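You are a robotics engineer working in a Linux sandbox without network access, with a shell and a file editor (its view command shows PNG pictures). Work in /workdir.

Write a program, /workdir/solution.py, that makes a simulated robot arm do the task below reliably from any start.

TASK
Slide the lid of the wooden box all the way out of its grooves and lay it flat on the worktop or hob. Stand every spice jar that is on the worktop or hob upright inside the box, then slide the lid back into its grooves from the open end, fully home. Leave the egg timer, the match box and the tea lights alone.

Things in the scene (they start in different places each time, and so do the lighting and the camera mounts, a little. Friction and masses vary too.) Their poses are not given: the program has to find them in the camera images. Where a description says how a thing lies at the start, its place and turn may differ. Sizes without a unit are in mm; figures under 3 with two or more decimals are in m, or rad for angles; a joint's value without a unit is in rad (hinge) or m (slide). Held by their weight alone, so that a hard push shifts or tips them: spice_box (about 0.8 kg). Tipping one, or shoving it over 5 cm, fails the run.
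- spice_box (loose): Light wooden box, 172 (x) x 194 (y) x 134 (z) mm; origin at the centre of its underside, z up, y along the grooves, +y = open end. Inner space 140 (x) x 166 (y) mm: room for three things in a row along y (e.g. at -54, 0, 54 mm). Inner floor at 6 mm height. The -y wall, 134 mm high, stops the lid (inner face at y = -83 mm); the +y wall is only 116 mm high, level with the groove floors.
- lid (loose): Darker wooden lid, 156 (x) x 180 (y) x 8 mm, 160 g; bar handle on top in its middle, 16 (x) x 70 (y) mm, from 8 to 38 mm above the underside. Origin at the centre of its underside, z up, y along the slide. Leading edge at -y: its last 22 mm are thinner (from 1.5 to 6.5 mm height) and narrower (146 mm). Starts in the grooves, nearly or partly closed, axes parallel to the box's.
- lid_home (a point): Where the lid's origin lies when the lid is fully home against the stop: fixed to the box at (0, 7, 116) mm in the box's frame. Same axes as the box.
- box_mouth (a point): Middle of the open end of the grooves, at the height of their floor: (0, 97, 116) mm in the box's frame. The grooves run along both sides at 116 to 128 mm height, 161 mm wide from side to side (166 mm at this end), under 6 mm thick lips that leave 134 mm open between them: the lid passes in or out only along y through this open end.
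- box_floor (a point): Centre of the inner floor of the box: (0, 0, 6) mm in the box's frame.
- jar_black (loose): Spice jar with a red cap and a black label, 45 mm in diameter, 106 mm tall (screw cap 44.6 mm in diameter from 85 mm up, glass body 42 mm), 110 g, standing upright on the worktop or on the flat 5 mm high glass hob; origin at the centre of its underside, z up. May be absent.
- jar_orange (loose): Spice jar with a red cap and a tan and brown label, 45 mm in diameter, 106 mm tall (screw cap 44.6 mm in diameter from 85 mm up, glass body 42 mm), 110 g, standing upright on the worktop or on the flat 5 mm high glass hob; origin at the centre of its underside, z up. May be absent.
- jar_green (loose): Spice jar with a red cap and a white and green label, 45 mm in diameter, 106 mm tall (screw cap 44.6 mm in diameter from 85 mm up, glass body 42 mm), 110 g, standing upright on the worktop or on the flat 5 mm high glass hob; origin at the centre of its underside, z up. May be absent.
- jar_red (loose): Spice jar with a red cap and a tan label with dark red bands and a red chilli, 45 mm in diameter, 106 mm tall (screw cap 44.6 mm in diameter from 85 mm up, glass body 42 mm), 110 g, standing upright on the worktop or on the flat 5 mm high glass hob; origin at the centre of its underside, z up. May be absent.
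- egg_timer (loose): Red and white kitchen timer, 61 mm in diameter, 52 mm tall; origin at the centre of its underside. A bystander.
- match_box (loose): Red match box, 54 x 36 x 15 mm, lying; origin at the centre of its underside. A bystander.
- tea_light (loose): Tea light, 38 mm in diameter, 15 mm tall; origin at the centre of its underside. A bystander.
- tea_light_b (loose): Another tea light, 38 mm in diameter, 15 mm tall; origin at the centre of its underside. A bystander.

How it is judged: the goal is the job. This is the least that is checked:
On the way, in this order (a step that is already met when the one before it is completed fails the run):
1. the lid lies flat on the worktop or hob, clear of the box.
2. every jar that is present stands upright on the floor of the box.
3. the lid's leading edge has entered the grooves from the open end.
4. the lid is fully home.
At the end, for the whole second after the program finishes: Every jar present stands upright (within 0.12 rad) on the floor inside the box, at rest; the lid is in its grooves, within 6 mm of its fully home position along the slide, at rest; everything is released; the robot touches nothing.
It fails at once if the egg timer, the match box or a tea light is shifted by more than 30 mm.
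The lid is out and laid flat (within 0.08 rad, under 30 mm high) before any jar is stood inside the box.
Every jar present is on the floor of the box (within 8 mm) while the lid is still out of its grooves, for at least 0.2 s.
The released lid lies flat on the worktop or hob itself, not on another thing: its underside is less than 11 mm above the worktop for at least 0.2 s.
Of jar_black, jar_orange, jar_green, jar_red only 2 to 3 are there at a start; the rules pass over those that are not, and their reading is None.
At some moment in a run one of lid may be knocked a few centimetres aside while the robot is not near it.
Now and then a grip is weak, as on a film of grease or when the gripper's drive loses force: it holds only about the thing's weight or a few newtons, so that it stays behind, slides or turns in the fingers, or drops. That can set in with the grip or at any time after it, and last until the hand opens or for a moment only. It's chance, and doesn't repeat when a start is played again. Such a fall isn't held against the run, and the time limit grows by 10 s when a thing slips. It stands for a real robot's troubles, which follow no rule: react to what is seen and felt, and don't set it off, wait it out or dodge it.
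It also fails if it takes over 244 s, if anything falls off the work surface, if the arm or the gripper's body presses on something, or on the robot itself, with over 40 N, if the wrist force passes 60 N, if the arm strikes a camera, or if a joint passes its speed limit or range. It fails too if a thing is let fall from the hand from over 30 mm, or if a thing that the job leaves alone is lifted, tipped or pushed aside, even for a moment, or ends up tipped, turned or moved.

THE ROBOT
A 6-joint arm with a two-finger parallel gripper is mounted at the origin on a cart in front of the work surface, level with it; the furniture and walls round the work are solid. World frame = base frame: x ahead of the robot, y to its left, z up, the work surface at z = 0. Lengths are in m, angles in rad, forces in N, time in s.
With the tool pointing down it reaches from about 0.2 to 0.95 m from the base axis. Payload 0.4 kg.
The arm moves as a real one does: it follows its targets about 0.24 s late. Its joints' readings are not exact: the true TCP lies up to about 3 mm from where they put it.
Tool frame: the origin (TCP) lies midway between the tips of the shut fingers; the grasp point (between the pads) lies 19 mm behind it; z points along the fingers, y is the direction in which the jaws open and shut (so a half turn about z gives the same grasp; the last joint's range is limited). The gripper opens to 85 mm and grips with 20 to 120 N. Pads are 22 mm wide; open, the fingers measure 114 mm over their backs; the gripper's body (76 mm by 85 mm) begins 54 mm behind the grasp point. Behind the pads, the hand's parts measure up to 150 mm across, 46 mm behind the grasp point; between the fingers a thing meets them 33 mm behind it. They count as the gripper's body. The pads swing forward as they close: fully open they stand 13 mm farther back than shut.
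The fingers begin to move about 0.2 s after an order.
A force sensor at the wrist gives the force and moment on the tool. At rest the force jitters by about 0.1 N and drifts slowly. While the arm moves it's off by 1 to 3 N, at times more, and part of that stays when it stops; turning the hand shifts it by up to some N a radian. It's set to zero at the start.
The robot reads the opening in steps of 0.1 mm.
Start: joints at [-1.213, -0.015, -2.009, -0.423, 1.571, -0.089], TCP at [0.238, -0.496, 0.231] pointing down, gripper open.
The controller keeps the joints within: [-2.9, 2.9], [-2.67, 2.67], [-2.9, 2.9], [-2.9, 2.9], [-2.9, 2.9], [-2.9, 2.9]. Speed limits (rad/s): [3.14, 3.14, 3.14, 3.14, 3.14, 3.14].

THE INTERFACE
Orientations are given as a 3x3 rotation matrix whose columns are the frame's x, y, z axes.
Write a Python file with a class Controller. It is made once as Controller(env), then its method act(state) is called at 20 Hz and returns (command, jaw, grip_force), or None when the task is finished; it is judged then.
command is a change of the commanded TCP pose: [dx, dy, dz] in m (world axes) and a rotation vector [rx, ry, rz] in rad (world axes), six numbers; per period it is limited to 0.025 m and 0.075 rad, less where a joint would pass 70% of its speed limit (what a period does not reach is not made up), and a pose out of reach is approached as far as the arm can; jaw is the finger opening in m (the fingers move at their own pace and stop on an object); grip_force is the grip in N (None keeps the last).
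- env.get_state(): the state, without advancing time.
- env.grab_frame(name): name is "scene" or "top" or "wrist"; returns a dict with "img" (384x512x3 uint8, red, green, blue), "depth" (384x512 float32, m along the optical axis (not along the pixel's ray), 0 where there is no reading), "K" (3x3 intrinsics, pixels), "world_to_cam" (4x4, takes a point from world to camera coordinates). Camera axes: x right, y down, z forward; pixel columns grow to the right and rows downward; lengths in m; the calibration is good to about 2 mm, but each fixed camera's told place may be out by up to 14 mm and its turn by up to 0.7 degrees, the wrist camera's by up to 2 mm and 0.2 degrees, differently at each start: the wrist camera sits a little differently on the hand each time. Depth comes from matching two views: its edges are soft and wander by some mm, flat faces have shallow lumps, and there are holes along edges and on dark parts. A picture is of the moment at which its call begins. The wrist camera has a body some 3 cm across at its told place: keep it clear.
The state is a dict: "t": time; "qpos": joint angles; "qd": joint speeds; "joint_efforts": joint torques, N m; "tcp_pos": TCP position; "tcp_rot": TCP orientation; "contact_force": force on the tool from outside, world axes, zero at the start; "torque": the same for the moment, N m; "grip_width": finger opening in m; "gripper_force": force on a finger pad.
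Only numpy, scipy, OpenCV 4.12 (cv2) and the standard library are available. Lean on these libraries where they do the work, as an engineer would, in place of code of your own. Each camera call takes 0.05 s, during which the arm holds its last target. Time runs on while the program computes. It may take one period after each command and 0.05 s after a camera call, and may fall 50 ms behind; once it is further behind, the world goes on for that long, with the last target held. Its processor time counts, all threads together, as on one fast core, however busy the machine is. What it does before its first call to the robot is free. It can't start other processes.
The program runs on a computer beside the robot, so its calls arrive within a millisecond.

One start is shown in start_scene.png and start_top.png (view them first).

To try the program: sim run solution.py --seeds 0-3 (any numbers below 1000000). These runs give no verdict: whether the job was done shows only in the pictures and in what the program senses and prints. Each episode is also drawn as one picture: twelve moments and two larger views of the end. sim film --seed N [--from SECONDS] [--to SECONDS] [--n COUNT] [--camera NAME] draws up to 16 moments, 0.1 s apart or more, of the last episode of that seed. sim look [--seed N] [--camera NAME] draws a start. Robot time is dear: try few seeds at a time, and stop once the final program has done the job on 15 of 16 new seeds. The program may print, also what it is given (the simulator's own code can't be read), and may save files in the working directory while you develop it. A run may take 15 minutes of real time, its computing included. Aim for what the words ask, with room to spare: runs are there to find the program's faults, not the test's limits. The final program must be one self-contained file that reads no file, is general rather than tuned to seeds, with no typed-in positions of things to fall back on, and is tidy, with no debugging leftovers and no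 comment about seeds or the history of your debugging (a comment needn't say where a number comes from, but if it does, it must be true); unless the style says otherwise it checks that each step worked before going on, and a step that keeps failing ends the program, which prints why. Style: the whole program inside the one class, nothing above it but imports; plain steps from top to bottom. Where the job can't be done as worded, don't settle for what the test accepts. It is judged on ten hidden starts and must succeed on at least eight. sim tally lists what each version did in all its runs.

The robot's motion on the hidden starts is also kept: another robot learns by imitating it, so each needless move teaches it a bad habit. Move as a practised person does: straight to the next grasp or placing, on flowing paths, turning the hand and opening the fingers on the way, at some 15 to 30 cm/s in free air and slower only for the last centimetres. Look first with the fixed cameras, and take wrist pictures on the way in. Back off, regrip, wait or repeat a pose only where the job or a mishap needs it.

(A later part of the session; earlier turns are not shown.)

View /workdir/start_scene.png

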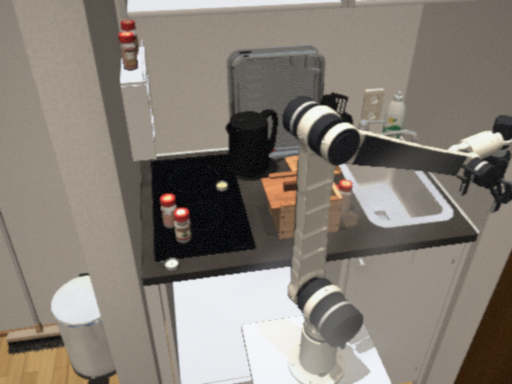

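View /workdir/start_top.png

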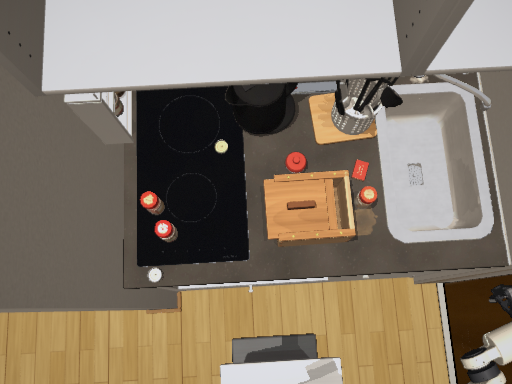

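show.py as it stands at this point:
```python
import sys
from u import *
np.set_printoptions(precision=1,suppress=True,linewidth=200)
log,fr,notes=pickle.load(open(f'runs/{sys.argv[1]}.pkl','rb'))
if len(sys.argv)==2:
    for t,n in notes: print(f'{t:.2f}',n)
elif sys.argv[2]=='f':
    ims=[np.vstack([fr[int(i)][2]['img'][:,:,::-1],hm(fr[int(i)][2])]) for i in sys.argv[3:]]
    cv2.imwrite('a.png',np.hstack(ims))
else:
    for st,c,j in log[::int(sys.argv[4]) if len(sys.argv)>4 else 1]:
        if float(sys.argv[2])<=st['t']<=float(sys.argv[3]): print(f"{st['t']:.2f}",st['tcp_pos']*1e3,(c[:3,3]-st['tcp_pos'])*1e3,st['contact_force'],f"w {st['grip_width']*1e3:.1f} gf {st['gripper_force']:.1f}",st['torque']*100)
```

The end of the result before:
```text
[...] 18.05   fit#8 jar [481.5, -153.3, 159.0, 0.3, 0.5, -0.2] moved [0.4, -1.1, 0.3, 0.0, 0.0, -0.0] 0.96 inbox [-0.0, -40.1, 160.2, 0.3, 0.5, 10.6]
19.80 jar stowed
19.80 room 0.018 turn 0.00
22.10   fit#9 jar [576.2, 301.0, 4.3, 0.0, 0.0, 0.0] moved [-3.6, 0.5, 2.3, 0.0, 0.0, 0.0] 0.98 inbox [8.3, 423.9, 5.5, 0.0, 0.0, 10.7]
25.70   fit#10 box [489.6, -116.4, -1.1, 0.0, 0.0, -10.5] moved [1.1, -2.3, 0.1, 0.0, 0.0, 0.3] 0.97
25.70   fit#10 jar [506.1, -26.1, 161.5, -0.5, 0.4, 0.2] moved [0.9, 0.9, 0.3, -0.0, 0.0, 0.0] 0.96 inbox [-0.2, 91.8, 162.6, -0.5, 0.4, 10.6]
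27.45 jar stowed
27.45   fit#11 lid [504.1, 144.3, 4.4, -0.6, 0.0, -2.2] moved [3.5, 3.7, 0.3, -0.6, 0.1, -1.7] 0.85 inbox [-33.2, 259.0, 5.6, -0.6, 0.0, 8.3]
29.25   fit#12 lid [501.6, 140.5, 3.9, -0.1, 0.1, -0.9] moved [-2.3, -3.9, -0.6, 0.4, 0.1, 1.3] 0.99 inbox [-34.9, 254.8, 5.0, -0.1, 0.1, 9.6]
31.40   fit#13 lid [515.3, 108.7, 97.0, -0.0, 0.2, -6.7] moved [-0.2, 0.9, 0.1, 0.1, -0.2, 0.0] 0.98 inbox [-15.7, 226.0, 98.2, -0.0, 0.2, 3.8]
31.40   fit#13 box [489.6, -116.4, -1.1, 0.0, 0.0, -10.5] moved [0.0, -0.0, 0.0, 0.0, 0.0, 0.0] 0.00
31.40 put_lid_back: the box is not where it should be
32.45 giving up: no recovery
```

```bash
cd /workdir; python3 show.py 0 3 7.3;  python3 show.py 0 12.2 14.3; python3 show.py 0 f 3 4 6 13
```

View /workdir/a.png

View /workdir/pics/film_14_0.png

```text
3.00 [503.1 -59.9 178.7] [ -3.7   1.  -45.3] [ 0.4 -1.5  0.1] w 45.0 gf 0.0 [-0.9 -2.4  0.1]
3.05 [503.  -59.8 170.2] [ -3.6   0.9 -40.2] [ 1.1 -1.   0.3] w 45.0 gf 0.0 [-0.2 -4.4 -0.1]
3.10 [502.9 -59.7 162. ] [ -3.5   0.8 -33.2] [ 1.4  0.3 -0. ] w 45.0 gf 0.0 [-0.4 -2.6 -0.2]
3.15 [502.7 -59.7 154.5] [ -3.3   0.8 -25.7] [ 1.1 -0.5 -0.8] w 45.0 gf 0.0 [-1.2 -2.3  0.3]
3.20 [502.5 -59.6 148. ] [ -3.1   0.7 -19.2] [ 0.6 -0.8 -0.7] w 45.0 gf 0.0 [-0.8 -1.5 -0.1]
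3.25 [502.2 -59.6 142.8] [ -2.8   0.7 -14. ] [ 1.  -0.6 -0.2] w 45.0 gf 0.0 [-1.2 -3.8  0.2]
3.30 [502.  -59.5 138.9] [ -2.6   0.6 -10.1] [ 0.9 -0.6 -0.8] w 45.0 gf 0.0 [-0.5 -2.2 -0.1]
3.35 [501.8 -59.5 136. ] [-2.4  0.6 -7.2] [ 0.7 -0.9 -0.2] w 45.0 gf 0.0 [-1.  -2.3 -0.1]
3.40 [501.5 -59.4 133.8] [-2.1  0.6 -5. ] [ 0.5 -0.6 -0.1] w 39.1 gf 0.0 [-0.5 -2.1 -0.2]
3.45 [501.2 -59.4 132.1] [-1.8  0.5 -3.3] [ 0.5 -0.4 -0. ] w 31.7 gf 0.0 [-0.6 -1.3 -0.4]
3.50 [500.9 -59.2 130.9] [-1.5  0.3 -2.1] [ 0.8 -0.  -0.3] w 24.2 gf 0.0 [-0.1 -1.5  0.2]
3.55 [500.7 -59.1 130. ] [-1.3  0.2 -1.2] [ 0.7 -0.3 -0.4] w 16.7 gf 0.0 [ 1.2 -1.5  0.6]
3.60 [501.2 -59.2 130.1] [-1.8  0.3 -1.3] [ 1.5 -0.4  2. ] w 14.6 gf 70.1 [ 2.4 10.4  0.4]
3.65 [501.2 -59.2 130.1] [-1.8  0.3 -1.3] [-1.4  0.1  6.2] w 14.6 gf 70.6 [14.7 72.1 -0.2]
3.70 [501.2 -59.2 130.1] [-1.7  0.3 -1. ] [-1.1 -0.1  6.6] w 14.6 gf 70.7 [14.7 70.5 -3.3]
3.80 [501.3 -59.2 130.1] [-1.4  0.2 -0.1] [-1.3 -0.1  7.4] w 14.6 gf 70.8 [16.3 77.8 -4.4]
3.85 [501.3 -59.2 130.1] [-0.8  1.   0.8] [-1.3 -0.1  7.6] w 14.6 gf 70.9 [16.7 79.1 -6. ]
3.90 [501.3 -59.2 130.1] [-0.   3.3  1.7] [-1.3 -0.2  7.5] w 14.6 gf 70.9 [16.8 79.1 -5.5]
3.95 [501.3 -59.2 130.1] [0.8 7.1 2. ] [-1.3 -0.   7.4] w 14.6 gf 70.8 [17.  80.  -4.8]
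4.00 [501.3 -59.2 130.1] [ 1.8 12.1  2. ] [-1.6  0.   7.4] w 14.6 gf 70.8 [16.4 81.3 -2.1]
4.05 [501.3 -59.2 130.1] [ 2.9 18.3  2.1] [ 1.2 -0.5  3.7] w 14.6 gf 70.4 [ 4.2 20.3  0.4]
4.10 [501.2 -59.2 130.1] [ 4.3 25.4  2.1] [ 1.6 -1.6  2.3] w 15.0 gf 53.7 [ 2.8 10.4  0.3]
4.15 [501.2 -57.1 129.8] [ 5.8 31.2  2.3] [ 0.8 -1.9  0.4] w 15.7 gf 17.0 [-15.6  21.1   4.6]
4.20 [501.7 -53.4 129.9] [ 6.9 36.1  2.3] [ 1.1 -1.9  1.2] w 15.8 gf 13.5 [-12.6  16.8   4.5]
4.25 [502.2 -48.4 129.8] [ 8.  40.2  2.3] [ 1.2 -2.1  1.4] w 15.8 gf 13.2 [-13.9  14.8   4.4]
4.30 [502.7 -42.5 129.4] [ 9.3 43.7  2.7] [ 1.1 -1.7  0.9] w 15.8 gf 12.9 [-11.7  15.6   4.5]
4.35 [503.3 -35.7 128.9] [10.5 46.6  3.2] [ 0.5 -2.1 -0.4] w 15.8 gf 12.6 [-12.2  19.2   3.2]
4.40 [504.7 -28.2 128.9] [10.9 48.9  3.2] [ 0.  -0.9  0.1] w 15.8 gf 12.1 [-9.6 16.   3.1]
4.45 [506.3 -20.1 129.1] [11.1 50.5  3. ] [ 1.3 -0.6 -0.9] w 15.8 gf 11.7 [-7.2  9.2  2.2]
4.50 [507.9 -11.5 129.1] [11.3 51.4  3. ] [ 0.9 -0.9 -1. ] w 15.8 gf 11.5 [-5.   7.   1.9]
4.55 [509.5  -3.1 129.1] [11.3 52.1  3. ] [ 0.3 -3.5 -1.9] w 14.6 gf 70.9 [-41.9  21.2  -0.2]
4.60 [511.1   6.9 128.9] [11.3 50.7  3.2] [ 1.4 -0.  -1.8] w 14.6 gf 70.4 [-1.1 -3.7  3.1]
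4.65 [512.7  16.  128.8] [11.2 49.5  3.4] [ 1.9 -2.  -2.3] w 14.6 gf 70.4 [-22.7 -15.3   6.4]
4.70 [514.5  25.3 128.8] [10.7 47.3  3.3] [ 1.3 -1.5 -1.4] w 14.6 gf 70.4 [ -7.9 -16.    6.9]
4.75 [516.2  34.4 128.8] [10.2 44.3  3.3] [ 0.6 -1.6 -1.2] w 14.6 gf 70.4 [-3.7 -2.8 -0.6]
4.80 [517.6  43.7 128.6] [ 9.7 40.1  3.5] [ 0.5 -0.7 -2.4] w 14.6 gf 70.4 [ 0.  -2.3  0.4]
4.85 [518.9  53.2 128.5] [ 9.1 34.4  3.6] [ 1.1 -0.8 -2.3] w 14.6 gf 70.4 [ 3.8 -2.6 -0. ]
4.90 [520.2  61.7 128.5] [ 8.3 28.3  3.6] [ 1.2 -0.5 -1.7] w 14.6 gf 70.4 [-0.8 -2.3  0.3]
4.95 [521.6  68.7 128.7] [ 7.  22.1  3.4] [ 1.  -0.3 -2.1] w 14.6 gf 70.4 [-1.6 -1.4 -0.3]
5.00 [523.1  74.7 129.1] [ 4.9 17.3  3.1] [ 1.3 -0.4 -1.9] w 14.6 gf 70.4 [ 3.8 -2.2  1. ]
5.10 [525.5  83.2 130. ] [ 0.7 12.2  2.4] [ 0.3  0.1 -2.3] w 14.6 gf 70.4 [ 3.8 -2.5  0.1]
5.15 [526.4  85.8 130.4] [-2.8 14.6  2.2] [ 0.1 -0.5 -2.4] w 14.6 gf 70.4 [ 1.5 -2.5 -0.1]
5.20 [526.9  87.9 130.8] [-6.6 18.8  2.2] [ 0.9 -1.  -2.1] w 14.6 gf 70.4 [-0.7 -3.2 -0.6]
5.25 [526.9  89.9 131.2] [-10.3  23.7   2.2] [ 0.9 -1.4 -1.3] w 14.6 gf 70.4 [-2.5 -2.6 -0. ]
5.30 [526.5  92.2 131.1] [-13.7  28.6   2.7] [ 1.3 -0.6 -2.4] w 14.6 gf 70.4 [-0.9 -2.3  1.4]
5.35 [526.1  94.8 131.6] [-16.9  33.    2.6] [ 1.1 -0.3 -1.8] w 14.6 gf 70.4 [-1.3 -3.  -0.1]
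5.40 [525.2  98.3 132.8] [-19.3  35.8   0.4] [ 0.9 -0.9 -2.4] w 14.6 gf 70.4 [-9.  -6.7 -0.4]
5.45 [522.8 104.3 133.3] [-19.5  34.8  -4. ] [ 0.8 -0.4 -1.3] w 14.6 gf 70.4 [-0.7 -4.4 -0.2]
5.50 [519.6 110.5 133.5] [-18.1  32.  -10.2] [ 0.3 -1.1 -1.7] w 14.6 gf 70.4 [-4.2 -2.   0.2]
5.55 [516.3 116.9 133.3] [-15.5  26.8 -18. ] [ 0.7  0.2 -0.5] w 14.6 gf 70.4 [-1.9 -1.4  0.1]
5.60 [513.3 123.4 132.5] [-12.4  20.3 -26.7] [ 0.5 -0.  -0.7] w 14.6 gf 70.5 [-2.5 -0.8  0.8]
5.65 [510.2 129.8 130.7] [ -9.4  13.9 -35.3] [ 0.  -0.2 -1.2] w 14.6 gf 70.4 [-4.1  1.2 -0.7]
5.70 [507.8 136.3 128. ] [ -6.9   7.4 -43.7] [ 0.3  1.4 -0.3] w 14.6 gf 70.5 [21.1  5.9  0.2]
5.75 [506.4 138.9 123.2] [ -5.5   4.8 -50.3] [ 0.8 -0.3 -0.4] w 14.6 gf 70.5 [-0.1 -0.2  0.3]
5.80 [505.3 140.3 116.6] [ -4.5   3.4 -54.7] [ 0.9 -0.5 -0.9] w 14.6 gf 70.5 [-6.6  1.2  0.4]
5.85 [504.5 142.1 108.7] [ -3.6   1.6 -57.3] [ 0.7  0.  -1.4] w 14.6 gf 70.5 [0.1 1.2 0.3]
5.90 [504.  143.2  99.8] [ -3.1   0.5 -57.9] [ 0.5 -1.4 -0.5] w 14.6 gf 70.5 [-6.9  0.8 -0.2]
5.95 [503.6 144.   90.2] [ -2.8  -0.3 -56.3] [ 1.7 -0.1 -0.9] w 14.6 gf 70.5 [-4.8 -0.9  0.3]
6.00 [503.4 144.5  80.2] [ -2.5  -0.8 -52.6] [ 1.5  0.6 -1.2] w 14.6 gf 70.5 [-4.3 -1.1  0.1]
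6.05 [503.1 144.8  70.2] [ -2.3  -1.1 -46.7] [ 0.6 -0.1 -1.6] w 14.6 gf 70.5 [-5.3 -0.7 -0.4]
6.10 [502.9 145.   60.6] [ -2.   -1.3 -38.6] [ 0.9  0.4 -1.7] w 14.6 gf 70.5 [-4.7 -0.7  0.7]
6.15 [502.6 145.1  51.8] [ -1.8  -1.4 -30. ] [ 0.5  0.2 -1.6] w 14.6 gf 70.5 [-5.2 -2.1 -0.2]
6.20 [502.3 145.1  44.2] [ -1.5  -1.4 -22.7] [ 0.7 -0.3 -2. ] w 14.6 gf 70.5 [-6.9 -2.1  0.1]
6.25 [502.  145.1  38.1] [ -1.2  -1.4 -17. ] [ 0.  -0.3 -2.3] w 14.6 gf 70.5 [-5.  -0.9  0.3]
6.30 [501.9 145.   33.5] [ -1.1  -1.3 -13. ] [ 0.  -0.6 -2.1] w 14.6 gf 70.5 [-5.6 -0.1  0.2]
6.35 [501.9 145.   30. ] [ -1.   -1.3 -10.1] [ 0.6 -0.2 -1.6] w 14.6 gf 70.5 [-6.3 -2.3 -0.4]
6.40 [501.8 145.   27.3] [-1.  -1.2 -8. ] [ 0.6 -0.3 -2.1] w 14.6 gf 70.5 [-7.1 -1.9  0.6]
6.45 [501.7 144.9  25.1] [-0.9 -1.2 -6.5] [ 0.6  0.  -1.9] w 14.6 gf 70.5 [-5.9 -0.6 -0. ]
6.50 [501.5 144.9  23.2] [-0.7 -1.1 -5.3] [ 0.1 -0.2 -1.8] w 14.6 gf 70.5 [-6.4 -0.2 -1.2]
6.55 [501.4 144.7  21.6] [-0.5 -1.  -4.5] [ 0.1 -0.5 -1.9] w 14.6 gf 70.4 [-6.1 -0.7 -0.2]
6.60 [501.3 144.5  20.2] [-0.4 -0.8 -3.8] [ 0.5 -0.4 -1.7] w 14.6 gf 70.4 [-6.9 -1.5  0.1]
6.65 [501.4 144.4  19.3] [0. 0. 0.] [ 0.5 -0.1  3. ] w 14.6 gf 71.2 [-6.1 37.9  1.6]
6.70 [502.1 144.5  19.2] [-0.8 -0.1  0. ] [-1.6 -0.6  9.7] w 14.6 gf 72.1 [-13.5  92.    4.4]
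6.75 [502.6 144.6  19.2] [-1.2 -0.2  0. ] [-2.1 -0.6 11.4] w 14.6 gf 72.4 [-16.6 107.2   4.7]
6.80 [502.6 144.6  19.2] [-1.3 -0.2  0. ] [-2.1 -0.5 10.5] w 14.6 gf 72.3 [-16.7 104.7   3.6]
6.85 [502.6 144.6  19.2] [-1.2 -0.2  0. ] [-1.8 -0.6 10.3] w 14.6 gf 72.2 [-16.2 102.3   2.9]
6.90 [502.  144.4  18.5] [-0.7 -0.1  2.3] [-0.3  0.3  0.3] w 20.5 gf 0.0 [-0.7  3.4  0.7]
6.95 [502.1 144.5  18.4] [-0.7 -0.1  6.8] [0.6 0.4 0.7] w 27.9 gf 0.0 [-1.2 -2.4  0.1]
7.00 [501.9 144.4  18.3] [-0.6 -0.  13.8] [0.4 0.2 0.2] w 35.4 gf 0.0 [-3.2 -0.5 -0.1]
7.05 [501.5 144.2  17.9] [-0.1  0.1 23.2] [ 0.7 -0.3  0.3] w 42.8 gf 0.0 [-4.1 -2.8 -0.7]
7.10 [500.7 143.9  18.1] [ 0.7  0.4 33.7] [ 0.5  0.3 -0.5] w 50.2 gf 0.0 [-3.8 -0.1 -0.4]
7.15 [500.3 143.6  20.3] [ 1.1  0.8 43.7] [0.8 0.2 0. ] w 57.6 gf 0.0 [-4.5 -1.6 -0.3]
7.20 [499.8 143.1  24.3] [ 1.6  1.2 53. ] [ 0.6  0.2 -0.5] w 64.7 gf 0.0 [-2.8 -2.7  0.8]
7.25 [499.2 142.5  29.9] [ 2.2  1.9 61.3] [ 0.3 -0.  -1.5] w 65.9 gf 0.0 [-5.5 -2.1 -0. ]
7.30 [499.  141.9  37.2] [ 2.4  2.5 68.4] [ 0.4 -0.6 -1.1] w 66.0 gf 0.0 [-5.8 -1.1 -1. ]
12.20 [475.6 -93.1 241.4] [  5.  -55.3   3.7] [ 1.  -1.3 -0.1] w 43.0 gf 50.8 [-2.1 -3.5 -0.4]
12.25 [ 475.9 -104.5  241.4] [  5.  -50.    3.7] [ 0.8  0.3 -1.2] w 43.0 gf 50.8 [-2.4 -2.3  0. ]
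12.30 [ 476.2 -115.   241.4] [  4.9 -44.3   3.7] [ 0.6 -0.4 -1.6] w 43.0 gf 50.8 [-3.4 -3.4  0.4]
12.35 [ 476.4 -124.7  241.4] [  4.7 -38.    3.9] [ 1.3 -0.1 -1.4] w 43.0 gf 50.8 [-3.7 -3.4  0.3]
12.45 [ 476.8 -141.   241.5] [  4.2 -23.5   3. ] [-0.1 -1.  -0.7] w 43.0 gf 50.8 [-7.4 -2.5 -0.1]
12.50 [ 477.4 -146.8  241.8] [  3.4 -18.   -0.3] [ 1.  -0.  -1.3] w 43.0 gf 50.8 [-2.9 -4.7 -0.3]
12.55 [ 478.  -151.6  242.1] [  2.5 -12.8  -5.9] [ 0.8 -0.1 -0.6] w 43.0 gf 50.8 [-3.6 -3.4 -0.2]
12.60 [ 478.6 -155.5  242.3] [  1.8  -8.7 -13.4] [ 1.2 -0.1 -0.6] w 43.0 gf 50.8 [-3.1 -3.5  1. ]
12.65 [ 479.3 -158.6  242. ] [  1.1  -5.7 -22. ] [ 1.  -0.5 -0.5] w 43.0 gf 50.8 [-3.4 -3.1 -0.2]
12.70 [ 480.1 -160.8  241. ] [  0.3  -3.4 -31.1] [ 0.5 -0.9 -1.5] w 43.0 gf 50.8 [ 0.1  0.9 -0.1]
12.75 [ 481.7 -162.9  239.9] [ -1.3  -1.4 -41.2] [ 0.5 -0.7  0.7] w 43.0 gf 50.8 [-3.3 -4.6 -0.3]
12.80 [ 482.5 -164.1  236.2] [ -2.2  -0.1 -49.4] [ 1.  -0.2  0.1] w 43.0 gf 50.8 [-1.8 -4.8  0.3]
12.85 [ 482.7 -164.8  230. ] [ -2.3   0.6 -55.3] [ 0.3 -0.5 -0.3] w 43.0 gf 50.8 [-1.4 -1.3  0.7]
12.90 [ 482.8 -165.3  222.3] [ -2.4   1.1 -60.1] [ 0.6 -0.5 -1.1] w 43.0 gf 50.8 [-1.9 -0.6 -0.3]
12.95 [ 483.  -165.8  213.5] [ -2.6   1.5 -63.5] [ 0.9 -1.2 -0. ] w 43.0 gf 50.8 [-2.3 -2.8 -0.3]
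13.00 [ 483.2 -166.1  203.7] [ -2.9   1.8 -65.6] [ 1.2 -1.1 -0.4] w 43.0 gf 50.8 [-0.4 -2.3  0.3]
13.05 [ 483.4 -166.3  193.1] [ -3.    2.  -66.1] [ 1.1 -0.9 -0.6] w 43.0 gf 50.8 [-0.3 -2.4  0.5]
13.10 [ 483.5 -166.4  181.9] [ -3.2   2.2 -65.1] [ 1.2  0.4 -1.4] w 43.0 gf 50.8 [-0.9 -1.6 -0.2]
13.15 [ 483.6 -166.5  170.5] [ -3.2   2.3 -62.6] [ 1.7 -0.7 -1.2] w 43.0 gf 50.8 [ 0.2 -2.8  0.4]
13.20 [ 483.7 -166.6  159. ] [ -3.3   2.3 -58.5] [ 0.7 -0.5 -0.7] w 43.0 gf 50.8 [-1.7 -1.9 -0.1]
13.25 [ 483.6 -166.6  147.8] [ -3.3   2.3 -53. ] [ 0.9 -0.2 -1.5] w 43.0 gf 50.8 [-1.4 -0.2 -0.2]
13.30 [ 483.5 -166.6  137.1] [ -3.1   2.3 -45.9] [ 1.7 -0.5 -2. ] w 43.0 gf 50.8 [-1.1 -1.1  0.3]
13.35 [ 483.4 -166.5  127.2] [ -3.    2.2 -37.3] [ 1.7 -0.5 -1.2] w 43.0 gf 50.8 [-1.1 -1.8  0.8]
13.40 [ 483.2 -166.4  118.3] [ -2.8   2.2 -28.8] [ 0.9 -0.3 -1.8] w 43.0 gf 50.8 [-0.4 -0.2  0.1]
13.45 [ 482.9 -166.3  110.9] [ -2.5   2.1 -21.7] [ 0.6  0.4 -0.8] w 43.0 gf 50.8 [-0.7 -0.8 -0.2]
13.50 [ 482.7 -166.2  104.9] [ -2.3   2.  -16.4] [ 0.6 -0.  -1.8] w 43.0 gf 50.8 [ 0.6 -1.6  0.4]
13.55 [ 482.5 -166.1  100.4] [ -2.1   1.8 -12.6] [ 0.8  0.  -1.6] w 43.0 gf 50.8 [-1.4 -2.   0. ]
13.60 [ 482.2 -165.9   97. ] [-1.8  1.7 -9.8] [ 1.  -0.4 -1.7] w 43.0 gf 50.8 [-1.8 -2.8 -0.2]
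13.65 [ 481.8 -165.7   94.2] [-1.4  1.5 -7.8] [ 0.6 -0.7 -1.7] w 43.0 gf 50.8 [-2.2 -0.8  0.3]
13.70 [ 481.4 -165.5   91.9] [-1.   1.3 -6.2] [ 0.9 -0.6 -1.4] w 43.0 gf 50.8 [-1.7 -1.3 -0. ]
13.75 [ 481.  -165.3   90. ] [-0.6  1.  -5. ] [ 1.1 -0.2 -1.2] w 43.0 gf 50.8 [-0.5 -1.8  0.3]
13.80 [ 480.6 -165.1   88.4] [-0.3  0.9 -4.1] [ 0.8 -0.8 -0.8] w 43.0 gf 50.8 [-0.7 -2.5  0.3]
13.85 [ 480.9 -165.2   87.7] [0. 0. 0.] [-0.1  0.1  3.8] w 43.0 gf 51.2 [ 7.  28.  -0.8]
13.90 [ 481.6 -165.6   87.7] [-0.6  0.3  0. ] [-1.7  0.5  8.5] w 43.0 gf 51.8 [21.1 72.9 -1. ]
13.95 [ 482.  -165.8   87.7] [-1.1  0.5  0. ] [-2.   0.6  9.2] w 43.0 gf 51.8 [22.  77.7 -0.4]
14.00 [ 482.1 -165.8   87.7] [-1.1  0.6  0. ] [-1.5  0.6  7.9] w 43.0 gf 51.8 [19.3 66.7 -0.3]
14.05 [ 482.1 -165.8   87.7] [-1.2  0.6  0. ] [-1.6  0.6  7.6] w 43.0 gf 51.8 [20.5 68.  -0.2]
14.10 [ 481.5 -165.2   86.9] [-0.6  0.   2.4] [ 0.6 -0.2 -0.2] w 48.9 gf 0.3 [-3.3 -6.6 -0.1]
14.15 [ 481.  -165.    86.3] [-0.1 -0.2  7.2] [ 0.6  0.1 -0.1] w 56.2 gf 0.0 [-0.1 -1.2 -0.3]
14.20 [ 480.9 -165.    86.2] [ 0.1 -0.2 13.8] [ 0.8 -0.3  0.2] w 59.9 gf 0.0 [-1.3 -1.9 -0.6]
14.25 [ 480.5 -164.8   85.9] [ 0.4 -0.4 22.5] [ 1.2 -0.5  0.2] w 60.0 gf 0.0 [-2.7 -4.4 -0. ]
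14.30 [ 479.5 -164.5   85.9] [ 1.5 -0.8 32.3] [ 0.9 -0.3 -0.7] w 60.0 gf 0.0 [-1.4 -2.3 -0.1]
```

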